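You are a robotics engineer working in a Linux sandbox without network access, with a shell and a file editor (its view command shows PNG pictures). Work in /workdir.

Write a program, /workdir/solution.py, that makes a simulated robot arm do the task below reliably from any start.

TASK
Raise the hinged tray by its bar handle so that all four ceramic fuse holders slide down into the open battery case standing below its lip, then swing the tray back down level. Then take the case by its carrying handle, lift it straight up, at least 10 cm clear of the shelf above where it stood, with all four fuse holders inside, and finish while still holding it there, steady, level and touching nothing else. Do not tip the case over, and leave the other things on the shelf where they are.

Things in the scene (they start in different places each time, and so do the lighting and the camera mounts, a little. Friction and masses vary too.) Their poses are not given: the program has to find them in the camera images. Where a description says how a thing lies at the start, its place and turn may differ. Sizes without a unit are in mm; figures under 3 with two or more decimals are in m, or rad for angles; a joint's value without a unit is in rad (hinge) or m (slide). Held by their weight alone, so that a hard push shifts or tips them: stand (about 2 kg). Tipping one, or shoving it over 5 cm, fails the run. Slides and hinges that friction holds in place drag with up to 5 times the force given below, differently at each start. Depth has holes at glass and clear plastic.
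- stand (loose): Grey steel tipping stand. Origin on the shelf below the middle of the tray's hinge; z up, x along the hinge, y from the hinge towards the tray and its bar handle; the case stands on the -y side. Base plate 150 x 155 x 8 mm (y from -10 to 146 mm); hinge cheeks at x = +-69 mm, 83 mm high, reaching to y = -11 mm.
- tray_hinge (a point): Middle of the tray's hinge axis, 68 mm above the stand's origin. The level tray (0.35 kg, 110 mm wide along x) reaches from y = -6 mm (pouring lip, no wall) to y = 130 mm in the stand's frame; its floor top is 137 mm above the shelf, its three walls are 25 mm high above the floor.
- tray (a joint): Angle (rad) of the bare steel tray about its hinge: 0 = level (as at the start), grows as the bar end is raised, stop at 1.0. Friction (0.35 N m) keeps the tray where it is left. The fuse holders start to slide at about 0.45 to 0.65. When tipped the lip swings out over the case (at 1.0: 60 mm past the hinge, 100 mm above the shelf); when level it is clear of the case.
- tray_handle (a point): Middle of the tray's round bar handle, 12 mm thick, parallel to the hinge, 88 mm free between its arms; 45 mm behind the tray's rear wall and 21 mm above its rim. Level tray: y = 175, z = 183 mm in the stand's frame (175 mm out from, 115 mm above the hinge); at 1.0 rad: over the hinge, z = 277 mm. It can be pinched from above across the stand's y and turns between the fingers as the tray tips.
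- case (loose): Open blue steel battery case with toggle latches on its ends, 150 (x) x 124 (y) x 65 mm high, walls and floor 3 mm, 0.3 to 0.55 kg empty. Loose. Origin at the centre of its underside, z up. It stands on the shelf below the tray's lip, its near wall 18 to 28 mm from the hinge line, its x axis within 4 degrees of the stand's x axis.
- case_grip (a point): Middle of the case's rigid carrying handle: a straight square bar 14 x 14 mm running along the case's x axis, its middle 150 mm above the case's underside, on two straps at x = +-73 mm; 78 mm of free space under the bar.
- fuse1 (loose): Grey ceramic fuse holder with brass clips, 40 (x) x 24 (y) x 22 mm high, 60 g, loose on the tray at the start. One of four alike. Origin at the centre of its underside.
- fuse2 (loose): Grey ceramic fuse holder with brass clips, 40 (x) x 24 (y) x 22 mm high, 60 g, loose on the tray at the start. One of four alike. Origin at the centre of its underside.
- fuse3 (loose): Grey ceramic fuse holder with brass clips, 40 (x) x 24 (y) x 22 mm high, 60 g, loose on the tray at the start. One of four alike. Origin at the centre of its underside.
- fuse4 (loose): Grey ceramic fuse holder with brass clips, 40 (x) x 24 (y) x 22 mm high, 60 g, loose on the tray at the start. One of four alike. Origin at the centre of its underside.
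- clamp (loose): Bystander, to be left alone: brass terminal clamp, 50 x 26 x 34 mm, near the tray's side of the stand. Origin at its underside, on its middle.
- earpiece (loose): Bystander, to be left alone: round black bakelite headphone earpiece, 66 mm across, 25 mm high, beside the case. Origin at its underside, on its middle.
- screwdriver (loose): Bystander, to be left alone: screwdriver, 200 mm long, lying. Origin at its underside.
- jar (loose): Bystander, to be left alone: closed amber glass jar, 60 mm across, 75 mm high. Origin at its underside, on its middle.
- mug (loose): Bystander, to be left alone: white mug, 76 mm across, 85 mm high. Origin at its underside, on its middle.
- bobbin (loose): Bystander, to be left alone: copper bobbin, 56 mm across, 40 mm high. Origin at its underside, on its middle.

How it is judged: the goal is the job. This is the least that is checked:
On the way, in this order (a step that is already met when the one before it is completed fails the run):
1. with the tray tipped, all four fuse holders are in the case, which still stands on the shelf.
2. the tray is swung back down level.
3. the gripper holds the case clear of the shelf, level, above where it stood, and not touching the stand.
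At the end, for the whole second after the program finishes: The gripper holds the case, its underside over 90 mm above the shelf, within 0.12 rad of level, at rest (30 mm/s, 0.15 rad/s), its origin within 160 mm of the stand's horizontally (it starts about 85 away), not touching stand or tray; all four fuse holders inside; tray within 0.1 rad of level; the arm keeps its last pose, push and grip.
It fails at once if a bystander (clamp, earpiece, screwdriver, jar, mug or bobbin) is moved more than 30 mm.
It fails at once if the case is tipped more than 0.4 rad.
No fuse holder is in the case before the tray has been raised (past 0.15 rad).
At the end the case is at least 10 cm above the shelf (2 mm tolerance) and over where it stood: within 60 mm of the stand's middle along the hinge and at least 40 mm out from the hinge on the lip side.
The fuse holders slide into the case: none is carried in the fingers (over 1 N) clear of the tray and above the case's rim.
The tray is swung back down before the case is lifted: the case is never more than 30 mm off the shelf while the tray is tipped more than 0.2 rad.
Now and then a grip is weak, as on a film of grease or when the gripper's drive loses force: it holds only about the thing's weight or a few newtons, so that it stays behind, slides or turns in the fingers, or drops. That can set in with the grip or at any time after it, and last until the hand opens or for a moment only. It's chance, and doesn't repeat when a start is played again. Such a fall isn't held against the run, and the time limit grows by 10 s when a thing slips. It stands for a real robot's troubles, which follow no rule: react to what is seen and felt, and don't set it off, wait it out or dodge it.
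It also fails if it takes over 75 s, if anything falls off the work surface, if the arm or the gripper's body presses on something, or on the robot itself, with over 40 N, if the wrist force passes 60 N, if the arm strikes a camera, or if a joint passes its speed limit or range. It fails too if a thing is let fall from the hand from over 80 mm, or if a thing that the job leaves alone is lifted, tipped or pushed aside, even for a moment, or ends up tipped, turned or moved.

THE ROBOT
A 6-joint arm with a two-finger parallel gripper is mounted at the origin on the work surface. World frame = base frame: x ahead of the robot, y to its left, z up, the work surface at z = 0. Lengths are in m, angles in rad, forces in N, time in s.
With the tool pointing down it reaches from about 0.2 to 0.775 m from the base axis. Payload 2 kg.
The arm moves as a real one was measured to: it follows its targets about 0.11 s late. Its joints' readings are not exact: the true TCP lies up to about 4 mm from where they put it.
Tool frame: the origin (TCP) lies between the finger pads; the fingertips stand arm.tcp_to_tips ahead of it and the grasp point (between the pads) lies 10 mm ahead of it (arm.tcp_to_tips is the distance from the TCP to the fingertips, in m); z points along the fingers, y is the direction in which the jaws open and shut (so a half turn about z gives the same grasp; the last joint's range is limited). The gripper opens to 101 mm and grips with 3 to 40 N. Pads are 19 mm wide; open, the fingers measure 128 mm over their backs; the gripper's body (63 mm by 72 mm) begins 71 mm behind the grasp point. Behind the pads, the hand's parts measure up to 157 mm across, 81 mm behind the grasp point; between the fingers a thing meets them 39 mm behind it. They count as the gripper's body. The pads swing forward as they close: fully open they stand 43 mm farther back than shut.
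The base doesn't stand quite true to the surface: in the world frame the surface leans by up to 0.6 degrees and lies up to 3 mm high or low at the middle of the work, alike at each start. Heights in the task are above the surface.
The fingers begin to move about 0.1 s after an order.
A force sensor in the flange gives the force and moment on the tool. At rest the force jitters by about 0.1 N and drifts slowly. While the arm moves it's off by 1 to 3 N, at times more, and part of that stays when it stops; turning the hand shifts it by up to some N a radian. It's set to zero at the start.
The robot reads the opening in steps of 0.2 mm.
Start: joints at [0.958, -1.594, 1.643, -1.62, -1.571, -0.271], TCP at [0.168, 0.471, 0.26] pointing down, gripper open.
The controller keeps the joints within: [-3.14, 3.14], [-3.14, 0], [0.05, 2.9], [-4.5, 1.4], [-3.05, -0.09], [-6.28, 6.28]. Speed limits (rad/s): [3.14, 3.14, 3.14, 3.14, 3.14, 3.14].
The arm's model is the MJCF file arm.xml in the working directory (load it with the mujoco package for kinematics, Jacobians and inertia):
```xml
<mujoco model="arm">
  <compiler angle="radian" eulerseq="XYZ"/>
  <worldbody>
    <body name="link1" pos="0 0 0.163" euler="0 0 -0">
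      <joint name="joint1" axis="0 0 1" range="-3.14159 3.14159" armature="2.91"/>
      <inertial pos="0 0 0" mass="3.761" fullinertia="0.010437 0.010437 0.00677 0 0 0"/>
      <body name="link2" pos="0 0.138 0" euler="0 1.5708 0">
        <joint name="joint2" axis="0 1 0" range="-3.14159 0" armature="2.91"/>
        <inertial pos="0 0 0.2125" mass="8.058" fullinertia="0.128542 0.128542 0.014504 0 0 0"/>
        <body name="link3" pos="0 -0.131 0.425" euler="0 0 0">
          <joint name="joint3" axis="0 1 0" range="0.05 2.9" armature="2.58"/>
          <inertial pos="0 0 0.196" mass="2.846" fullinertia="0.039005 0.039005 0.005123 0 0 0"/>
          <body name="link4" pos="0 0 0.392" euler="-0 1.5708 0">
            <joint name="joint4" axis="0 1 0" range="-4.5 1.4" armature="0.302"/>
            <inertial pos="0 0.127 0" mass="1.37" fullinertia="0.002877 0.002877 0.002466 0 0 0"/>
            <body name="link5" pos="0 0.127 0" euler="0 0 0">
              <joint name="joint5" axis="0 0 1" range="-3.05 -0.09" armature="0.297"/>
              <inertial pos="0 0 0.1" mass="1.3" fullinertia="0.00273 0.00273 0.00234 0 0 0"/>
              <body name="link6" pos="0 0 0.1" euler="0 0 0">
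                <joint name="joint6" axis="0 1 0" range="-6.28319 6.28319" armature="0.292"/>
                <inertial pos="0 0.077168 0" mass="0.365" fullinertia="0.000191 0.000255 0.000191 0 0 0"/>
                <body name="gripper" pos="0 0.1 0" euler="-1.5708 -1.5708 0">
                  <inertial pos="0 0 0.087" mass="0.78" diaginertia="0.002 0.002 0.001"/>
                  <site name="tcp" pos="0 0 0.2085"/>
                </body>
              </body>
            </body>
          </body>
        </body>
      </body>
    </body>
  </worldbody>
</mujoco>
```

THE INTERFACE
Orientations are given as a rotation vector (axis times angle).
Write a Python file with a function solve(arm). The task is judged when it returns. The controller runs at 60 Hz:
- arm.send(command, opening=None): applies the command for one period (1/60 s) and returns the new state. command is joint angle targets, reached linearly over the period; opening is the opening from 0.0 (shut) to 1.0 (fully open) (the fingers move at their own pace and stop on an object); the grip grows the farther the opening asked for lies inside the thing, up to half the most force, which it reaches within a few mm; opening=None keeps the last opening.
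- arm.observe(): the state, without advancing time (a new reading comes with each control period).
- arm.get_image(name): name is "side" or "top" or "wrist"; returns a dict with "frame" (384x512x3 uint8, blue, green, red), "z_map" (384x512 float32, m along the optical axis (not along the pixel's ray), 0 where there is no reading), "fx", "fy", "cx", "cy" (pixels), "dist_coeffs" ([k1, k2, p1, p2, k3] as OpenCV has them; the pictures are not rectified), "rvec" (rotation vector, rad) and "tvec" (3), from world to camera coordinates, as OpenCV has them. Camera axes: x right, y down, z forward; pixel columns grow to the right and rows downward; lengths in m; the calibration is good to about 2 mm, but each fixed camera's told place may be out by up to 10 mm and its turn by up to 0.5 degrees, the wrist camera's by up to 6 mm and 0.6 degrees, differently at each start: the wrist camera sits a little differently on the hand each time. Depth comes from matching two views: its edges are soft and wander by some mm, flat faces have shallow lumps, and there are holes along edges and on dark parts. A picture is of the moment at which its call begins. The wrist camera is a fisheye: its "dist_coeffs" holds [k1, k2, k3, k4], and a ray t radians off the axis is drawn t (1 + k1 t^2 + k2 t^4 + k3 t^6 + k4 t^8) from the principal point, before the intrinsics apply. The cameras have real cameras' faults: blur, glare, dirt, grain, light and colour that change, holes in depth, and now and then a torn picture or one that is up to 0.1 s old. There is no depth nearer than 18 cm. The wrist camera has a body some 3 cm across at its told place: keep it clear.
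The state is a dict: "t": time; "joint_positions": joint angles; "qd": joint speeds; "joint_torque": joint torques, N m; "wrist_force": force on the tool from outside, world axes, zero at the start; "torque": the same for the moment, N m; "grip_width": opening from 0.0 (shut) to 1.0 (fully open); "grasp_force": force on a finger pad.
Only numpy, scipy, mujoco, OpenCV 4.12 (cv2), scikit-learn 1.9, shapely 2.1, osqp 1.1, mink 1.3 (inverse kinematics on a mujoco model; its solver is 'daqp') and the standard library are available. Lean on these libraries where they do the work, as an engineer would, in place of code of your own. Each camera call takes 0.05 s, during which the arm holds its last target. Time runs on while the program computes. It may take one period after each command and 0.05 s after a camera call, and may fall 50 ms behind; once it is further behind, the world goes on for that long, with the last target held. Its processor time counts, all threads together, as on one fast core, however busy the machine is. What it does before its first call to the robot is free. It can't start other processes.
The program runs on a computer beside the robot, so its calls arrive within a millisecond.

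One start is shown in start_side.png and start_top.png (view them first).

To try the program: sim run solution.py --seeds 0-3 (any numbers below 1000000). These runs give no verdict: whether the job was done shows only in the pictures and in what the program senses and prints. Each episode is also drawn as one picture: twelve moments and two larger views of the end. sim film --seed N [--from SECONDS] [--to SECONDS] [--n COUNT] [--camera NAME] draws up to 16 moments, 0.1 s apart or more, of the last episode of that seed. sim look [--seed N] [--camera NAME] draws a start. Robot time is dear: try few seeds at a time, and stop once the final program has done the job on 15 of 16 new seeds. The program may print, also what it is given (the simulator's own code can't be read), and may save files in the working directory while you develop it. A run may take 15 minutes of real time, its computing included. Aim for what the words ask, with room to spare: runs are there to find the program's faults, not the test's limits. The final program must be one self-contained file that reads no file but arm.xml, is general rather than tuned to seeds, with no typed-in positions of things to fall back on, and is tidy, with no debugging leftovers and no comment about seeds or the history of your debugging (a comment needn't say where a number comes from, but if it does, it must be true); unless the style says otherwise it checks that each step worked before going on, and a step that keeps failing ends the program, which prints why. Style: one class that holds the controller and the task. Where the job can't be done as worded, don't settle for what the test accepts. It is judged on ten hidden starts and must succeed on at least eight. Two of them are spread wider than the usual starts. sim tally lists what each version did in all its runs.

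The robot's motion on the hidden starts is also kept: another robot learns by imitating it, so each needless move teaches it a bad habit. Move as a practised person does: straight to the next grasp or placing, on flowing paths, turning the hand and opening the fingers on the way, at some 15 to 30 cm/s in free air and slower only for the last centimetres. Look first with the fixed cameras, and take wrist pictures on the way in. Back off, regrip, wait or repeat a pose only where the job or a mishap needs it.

View /workdir/start_side.png

View /workdir/start_top.png

```bash
cd /workdir; ls -la; sim --help; sim run --help; sim look --help; sim film --help; nproc; python -V; pip list 2>/dev/null
```

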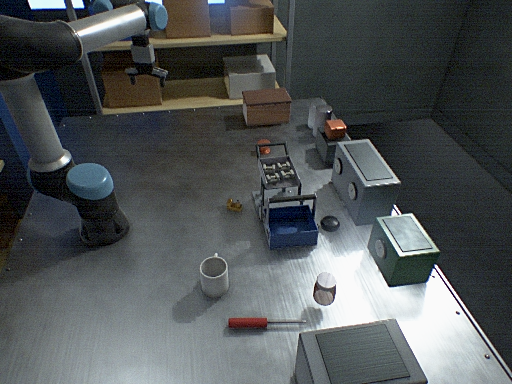

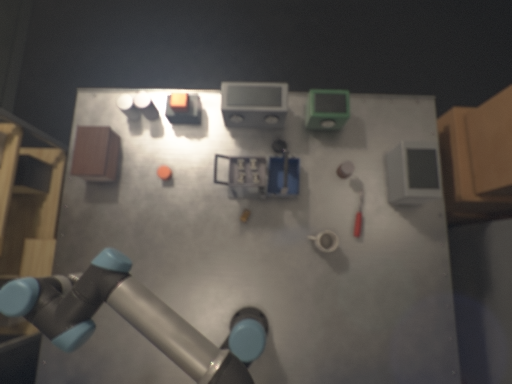

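```text
total 600
drwxr-xr-x  3 agent agent   4096 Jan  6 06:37 .
drwxr-xr-x 23 root  root    4096 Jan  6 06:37 ..
-rw-r--r--  1 agent agent   1909 Jan  1  1970 arm.xml
drwxr-xr-x  2 agent agent   4096 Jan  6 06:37 pics
-rw-r--r--  1 agent agent 381164 Jan  1  1970 start_side.png
-rw-r--r--  1 agent agent 209182 Jan  1  1970 start_top.png
usage: sim [-h] {run,look,film,tally} ...

positional arguments:
  {run,look,film,tally}

options:
  -h, --help            show this help message and exit
usage: sim run [-h] [--seeds SEEDS] [--film] program

positional arguments:
  program

options:
  -h, --help     show this help message and exit
  --seeds SEEDS
  --film
usage: sim look [-h] [--seed SEED] [--camera CAMERA]

options:
  -h, --help       show this help message and exit
  --seed SEED
  --camera CAMERA
usage: sim film [-h] [--seed SEED] [--from START] [--to STOP] [--n N]
                [--camera CAMERA]

options:
  -h, --help       show this help message and exit
  --seed SEED
  --from START
  --to STOP
  --n N
  --camera CAMERA
4
Python 3.13.15
```

```bash
cd /workdir; mkdir -p data; cat > cap.py <<'E'
import pickle,os,numpy as np,time
def solve(arm):
    s=arm.observe()
    d={'s':s}
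    for n in ['side','top','wrist']:
        d[n]=[arm.get_image(n) for _ in range(2)]
    print([a for a in dir(arm) if not a.startswith('_')],arm.tcp_to_tips,s)
    for n in ['side','top','wrist']:
        print(n,{k:v for k,v in d[n][0].items() if k not in('frame','z_map')})
    print(os.getcwd(), [ (k,v) for k,v in os.environ.items() if 'SEED' in k.upper()])
    pickle.dump(d,open('data/cap_%d.pkl'%time.time_ns(),'wb'))
E
sim run cap.py --seeds 0-1; ls data pics
```

```text
seed 0: ran (1.6 s)
  peaks (forces smoothed over 0.04 s; joint_speed as a share of its limit): {'wrist_N': 0.03, 'joint_speed': 0.0}
  printed:
    ['Unreachable', 'get_image', 'observe', 'send', 'tcp_to_tips'] 0.025 {'t': 0.0, 'joint_positions': array([ 0.957696, -1.5939  ,  1.6434  , -1.6203  , -1.5708  , -0.271308]), 'qd': array([ 1.49474906e-03, -8.85106567e-04, -3.05689475e-03, -2.17859239e-03,
           -2.63127897e-03, -4.37061439e-05]), 'joint_torque': array([ 5.88624357e-02, -2.15165239e+01, -2.25042748e+01, -2.39646769e+00,
            9.57069731e-03,  3.08279927e-03]), 'wrist_force': array([0., 0., 0.]), 'torque': array([-6.82045898e-05, -9.59660368e-04,  5.80508537e-04]), 'grasp_force': 0.0, 'grip_width': 0.9998214285714285}
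    side {'fx': 400.16, 'fy': 400.16, 'cx': 253.18, 'cy': 190.7, 'dist_coeffs': array([0.069, 0.   , 0.   , 0.   , 0.   ]), 'rvec': array([ 2.2357997 , -0.20986702,  0.08417843]), 'tvec': array([-0.47818161,  0.1402311 ,  1.31768716])}
    top {'fx': 314.25600000000003, 'fy': 313.77600000000007, 'cx': 257.38800000000003, 'cy': 194.5, 'dist_coeffs': array([-0.05363,  0.0599 ,  0.00045,  0.00134, -0.0205 ]), 'rvec': array([ 2.13907069, -2.09523913,  0.21803807]), 'tvec': array([-0.03948514,  0.50025597,  1.18755264])}
    wrist {'fx': 335.44000000000005, 'fy': 335.20000000000005, 'cx': 255.5, 'cy': 191.5, 'dist_coeffs': array([-0.012,  0.   ,  0.   ,  0.   ]), 'rvec': array([-2.68265413,  0.46251533,  0.09895162]), 'tvec': array([0.02508384, 0.37352858, 0.61629154])}
    /workdir []
seed 1: ran (1.6 s)
  peaks (forces smoothed over 0.04 s; joint_speed as a share of its limit): {'wrist_N': 0.03, 'joint_speed': 0.0}
  printed:
    ['Unreachable', 'get_image', 'observe', 'send', 'tcp_to_tips'] 0.025 {'t': 0.0, 'joint_positions': array([ 0.957696, -1.5939  ,  1.6434  , -1.6203  , -1.5708  , -0.271296]), 'qd': array([-0.00085564,  0.00077175, -0.0025556 , -0.00090548,  0.00390912,
            0.00292194]), 'joint_torque': array([ 6.05169304e-02, -2.15265286e+01, -2.25004987e+01, -2.39533465e+00,
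            1.80016337e-02,  7.13585862e-03]), 'wrist_force': array([0., 0., 0.]), 'torque': array([0.01112301, 0.00741491, 0.00419127]), 'grasp_force': 0.0, 'grip_width': 0.9998214285714285}
    side {'fx': 400.16, 'fy': 400.16, 'cx': 253.18, 'cy': 190.7, 'dist_coeffs': array([0.069, 0.   , 0.   , 0.   , 0.   ]), 'rvec': array([ 2.23031858, -0.16640495,  0.07412802]), 'tvec': array([-0.46871989,  0.13571775,  1.32531419])}
    top {'fx': 314.25600000000003, 'fy': 313.77600000000007, 'cx': 257.38800000000003, 'cy': 194.5, 'dist_coeffs': array([-0.05363,  0.0599 ,  0.00045,  0.00134, -0.0205 ]), 'rvec': array([ 1.98193059, -2.24278775,  0.23392105]), 'tvec': array([0.02763577, 0.49910299, 1.16413526])}
    wrist {'fx': 335.44000000000005, 'fy': 335.20000000000005, 'cx': 255.5, 'cy': 191.5, 'dist_coeffs': array([-0.012,  0.   ,  0.   ,  0.   ]), 'rvec': array([-2.68265413,  0.46251533,  0.09895162]), 'tvec': array([0.02508577, 0.37352763, 0.61629604])}
    /workdir []
2 run
data:
cap_1799217486139610280.pkl
cap_1799217486182071812.pkl

pics:
```

```bash
cd /workdir; sed -i '/print/d; /for n in .*:$/{x;s/^/x/;/xx/{x;d};x}' cap.py; cat cap.py; sim run cap.py --seeds 2-15 >/dev/null; i=0; for f in $(ls data/cap_*|sort); do mv $f data/s$i.pkl; i=$((i+1)); done; ls data
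cat > v1.py <<'E'
import pickle,numpy as np,cv2
for n in ['top','side']:
    ims=[pickle.load(open(f'data/s{i}.pkl','rb'))[n][0]['frame'] for i in range(16)]
    cv2.imwrite(f'm_{n}.png',np.vstack([np.hstack(ims[r*4:r*4+4]) for r in range(4)]))
E
python v1.py
```

```text
import pickle,os,numpy as np,time
def solve(arm):
    s=arm.observe()
    d={'s':s}
    for n in ['side','top','wrist']:
        d[n]=[arm.get_image(n) for _ in range(2)]
    pickle.dump(d,open('data/cap_%d.pkl'%time.time_ns(),'wb'))
s0.pkl
s1.pkl
s10.pkl
s11.pkl
s12.pkl
s13.pkl
s14.pkl
s15.pkl
s2.pkl
s3.pkl
s4.pkl
s5.pkl
s6.pkl
s7.pkl
s8.pkl
s9.pkl
```

View /workdir/m_top.png

View /workdir/m_side.png

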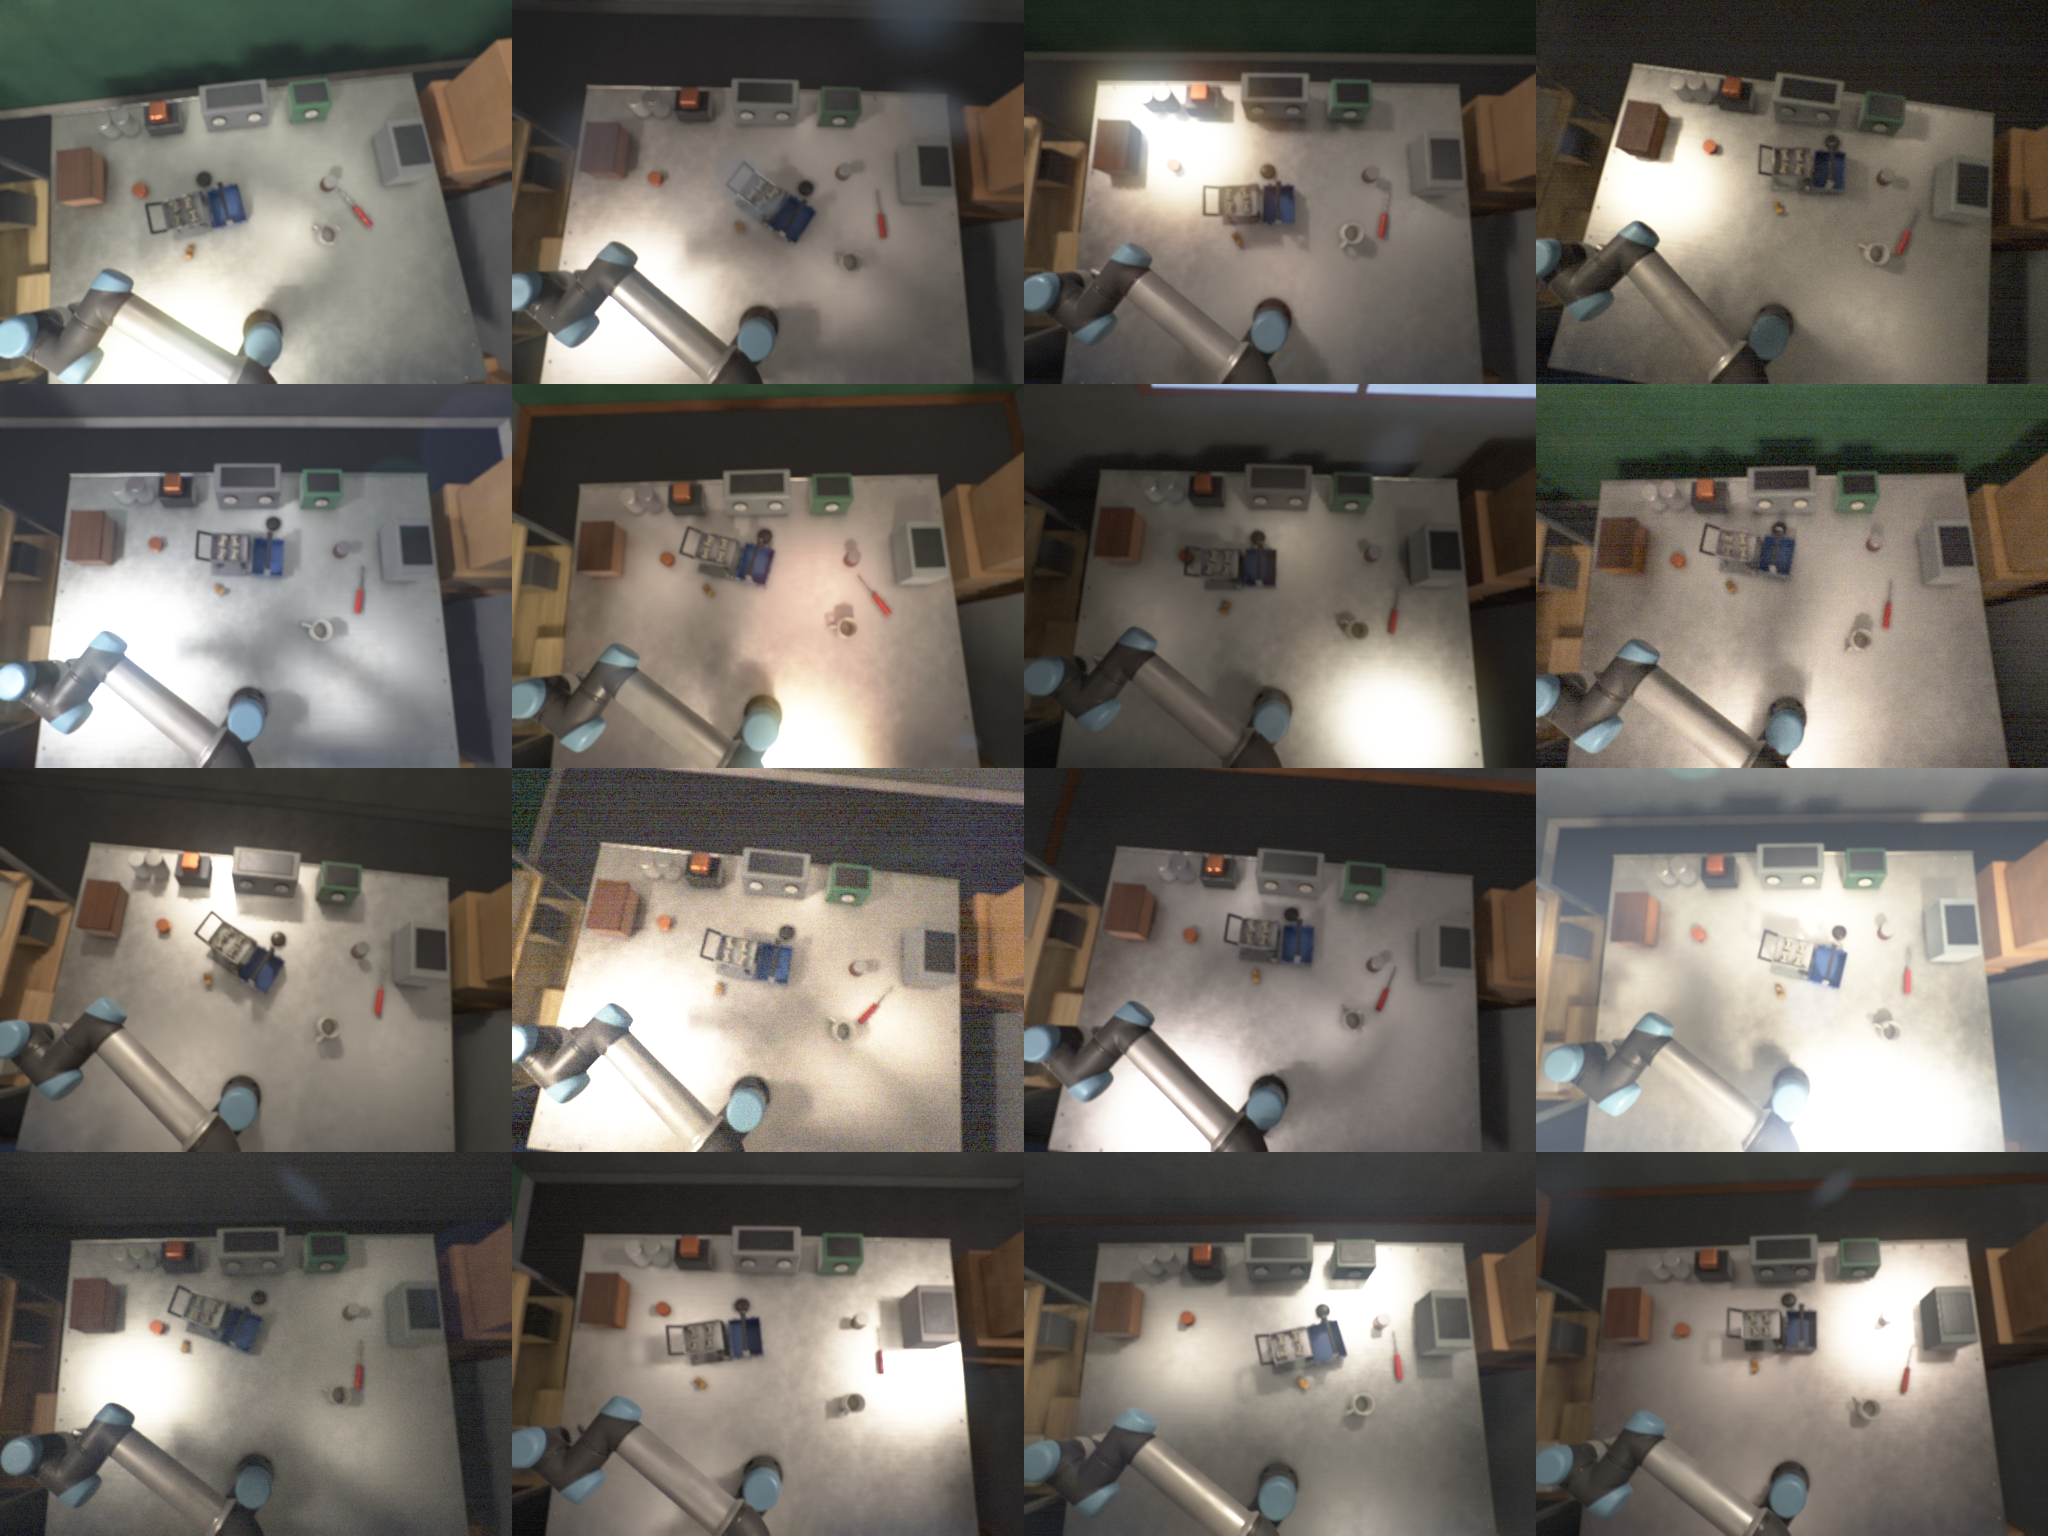

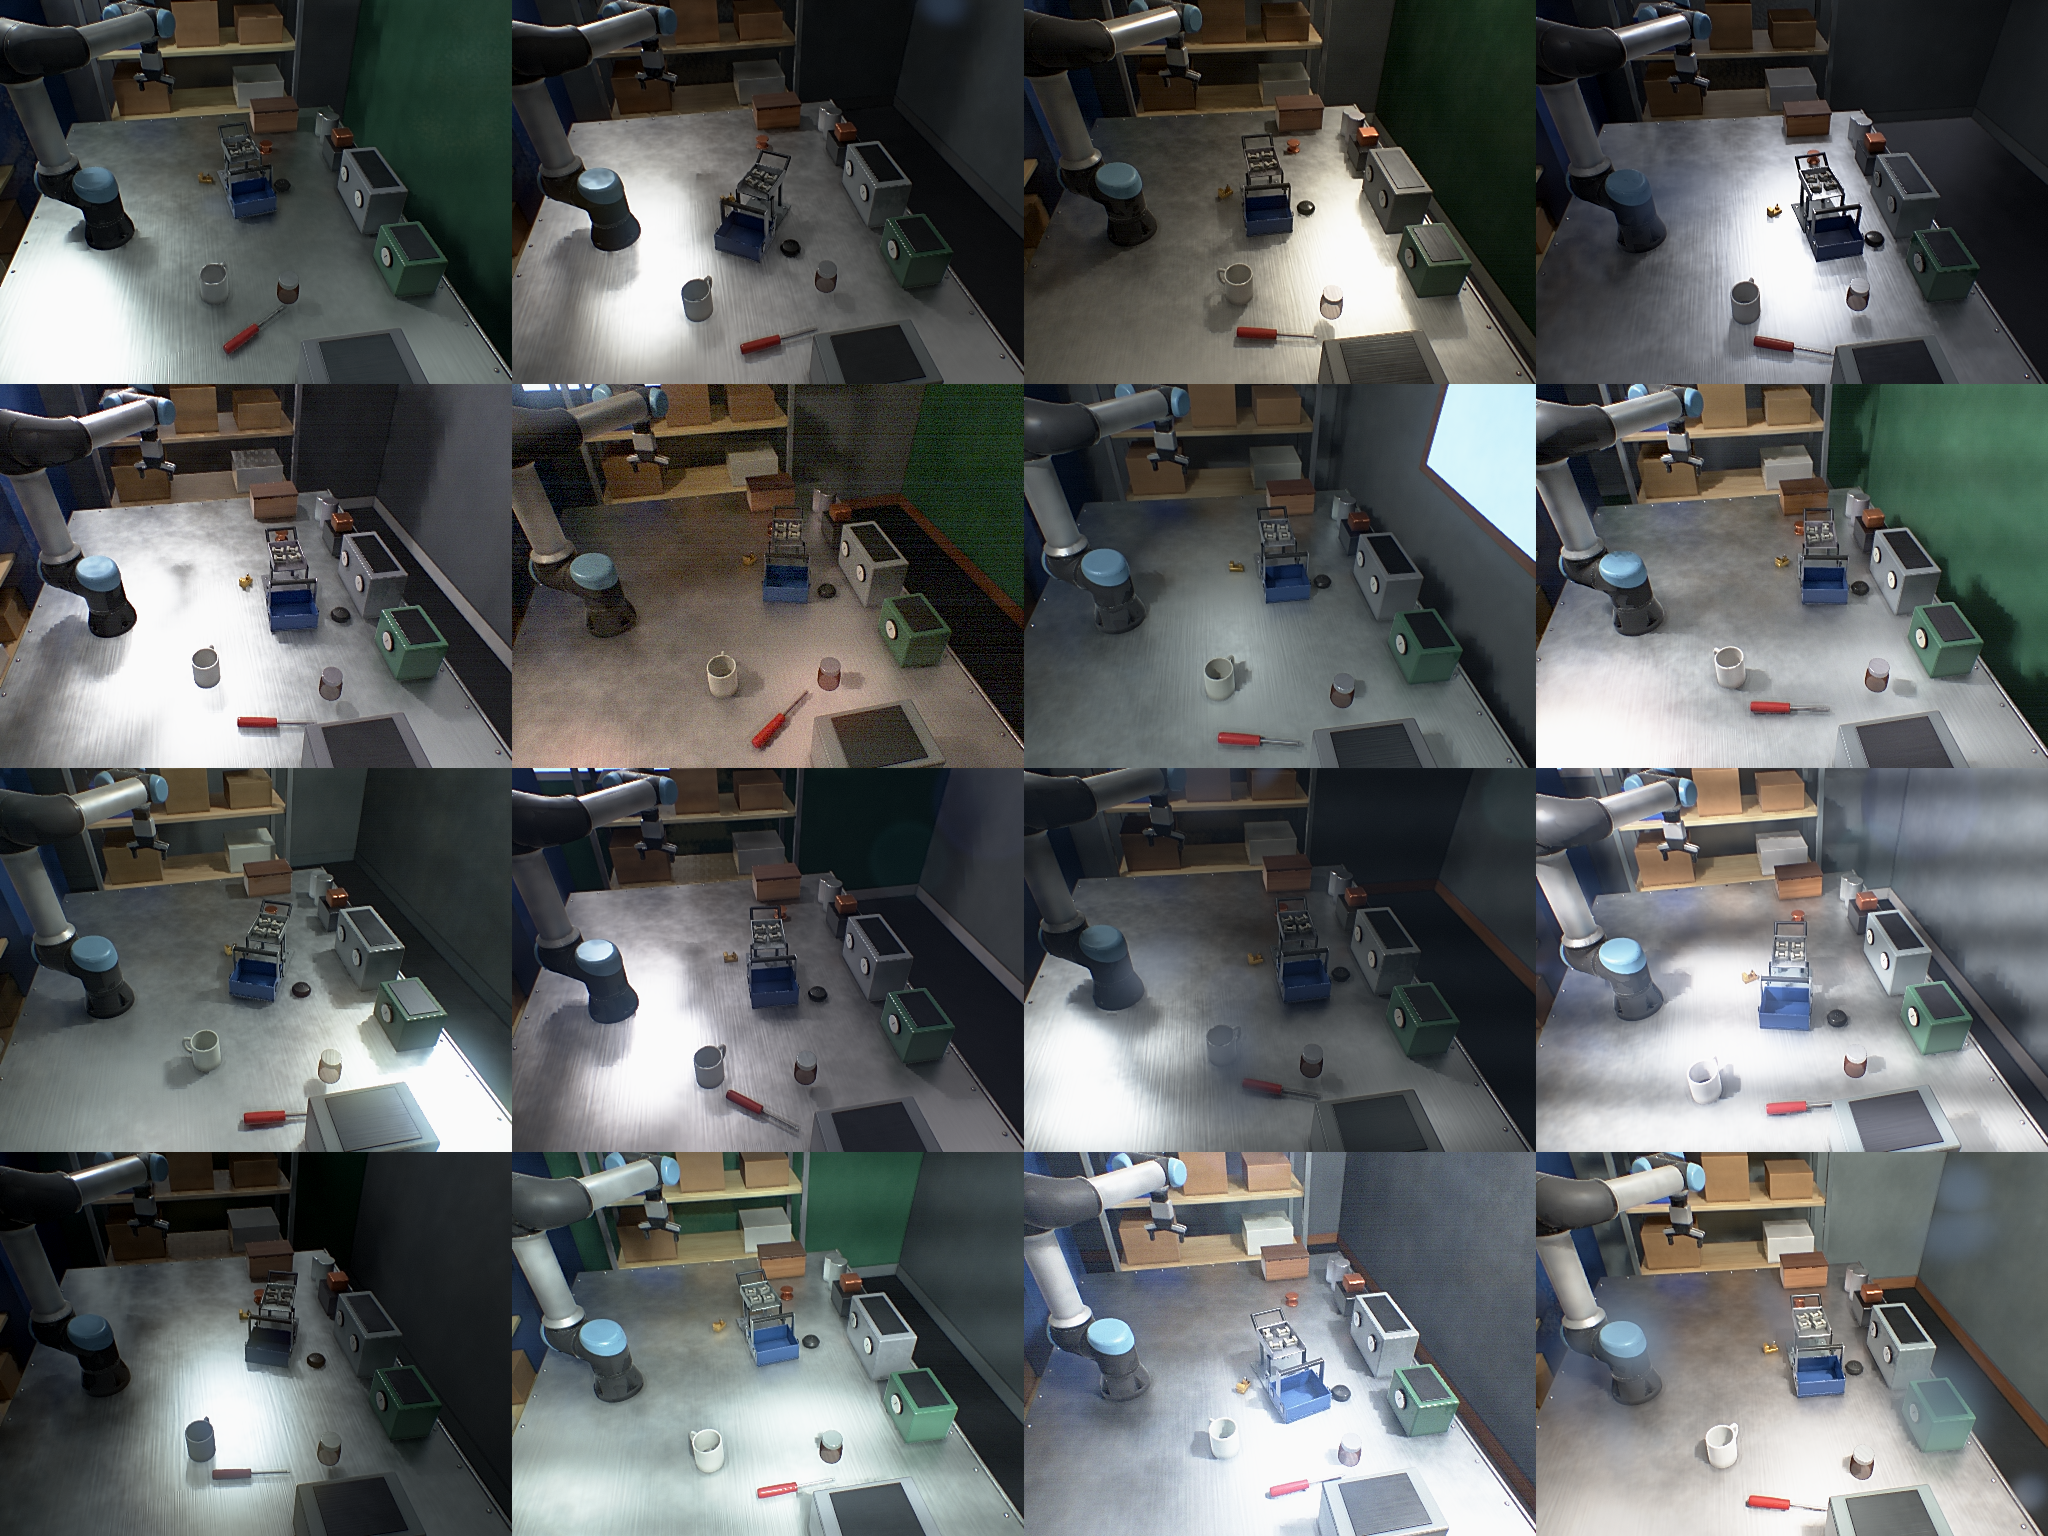

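```bash
cd /workdir; cat > u.py <<'E'
import pickle,numpy as np,cv2
from scipy.spatial.transform import Rotation as Ro
def K(im): return np.array([[im['fx'],0,im['cx']],[0,im['fy'],im['cy']],[0,0,1.]])
def cloud(im):
    h,w=im['z_map'].shape
    uv=np.stack(np.meshgrid(np.arange(w),np.arange(h)),-1).reshape(-1,1,2).astype(float)
    d=im['dist_coeffs']
    r=(cv2.fisheye.undistortPoints(uv,K(im),d) if len(d)==4 else cv2.undistortPoints(uv,K(im),d)).reshape(h,w,2)
    P=np.dstack([r,np.ones((h,w))])*im['z_map'][...,None]
    R=Ro.from_rotvec(im['rvec']).as_matrix()
    return (P-im['tvec'])@R
def proj(im,P):
    d=im['dist_coeffs'];P=np.asarray(P,float).reshape(-1,1,3)
    f=cv2.fisheye.projectPoints if len(d)==4 else cv2.projectPoints
    return f(P,im['rvec'],im['tvec'],K(im),d)[0].reshape(-1,2)
def hm(im,lo=-.02,hi=.22):
    z=cloud(im)[...,2]; c=cv2.applyColorMap(np.clip((z-lo)/(hi-lo)*255,0,255).astype(np.uint8),cv2.COLORMAP_TURBO); c[im['z_map']==0]=0; return c
E
cat > v2.py <<'E'
from u import *
rows=[]
for s in [0,1,5,12]:
    d=pickle.load(open(f'data/s{s}.pkl','rb'));r=[]
    for n in ['top','side']:
        im=d[n][0];u,v=proj(im,[.53,.05,.08])[0].astype(int)
        for a in (im['frame'],hm(im)): r.append(cv2.resize(a[v-80:v+80,u-80:u+80],None,fx=3,fy=3,interpolation=cv2.INTER_NEAREST))
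    rows.append(np.hstack(r))
cv2.imwrite('a.png',np.vstack(rows))
d=pickle.load(open(f'data/s0.pkl','rb'))
cv2.imwrite('b.png',np.vstack([np.hstack([d[n][0]['frame'],hm(d[n][0]),hm(d[n][1],-.02,.02)]) for n in ['top','side','wrist']]))
import mujoco
m=mujoco.MjModel.from_xml_path('arm.xml');D=mujoco.MjData(m);D.qpos[:]=d['s']['joint_positions'];mujoco.mj_forward(m,D)
R=D.site_xmat[0].reshape(3,3);p=D.site_xpos[0];print(R,p)
for n in ['top','side','wrist']:
    im=d[n][0];Rc=Ro.from_rotvec(im['rvec']).as_matrix().T;c=-Rc@im['tvec'];print(n,c)
print(R.T@(c-p),R.T@Rc)
E
python v2.py
```

View /workdir/a.png

View /workdir/b.png

```text
[[ 3.35184125e-01  9.42152643e-01  4.35133301e-06]
 [ 9.42152643e-01 -3.35184125e-01 -6.34898078e-06]
 [-4.52321127e-06  6.22769747e-06 -1.00000000e+00]] [0.16758151 0.47107215 0.25998873]
top [ 0.24783823 -0.00466625  1.24243023]
side [ 0.32818115 -1.01826498  0.92195928]
wrist [0.17504494 0.56807741 0.40819152]
[ 0.09389472 -0.02548201 -0.14820337] [[ 4.20544503e-04 -9.11556709e-01 -4.11174159e-01]
 [ 9.99999841e-01  2.28824616e-04  5.15494025e-04]
 [-3.75815268e-04 -4.11174310e-01  9.11556660e-01]]
```

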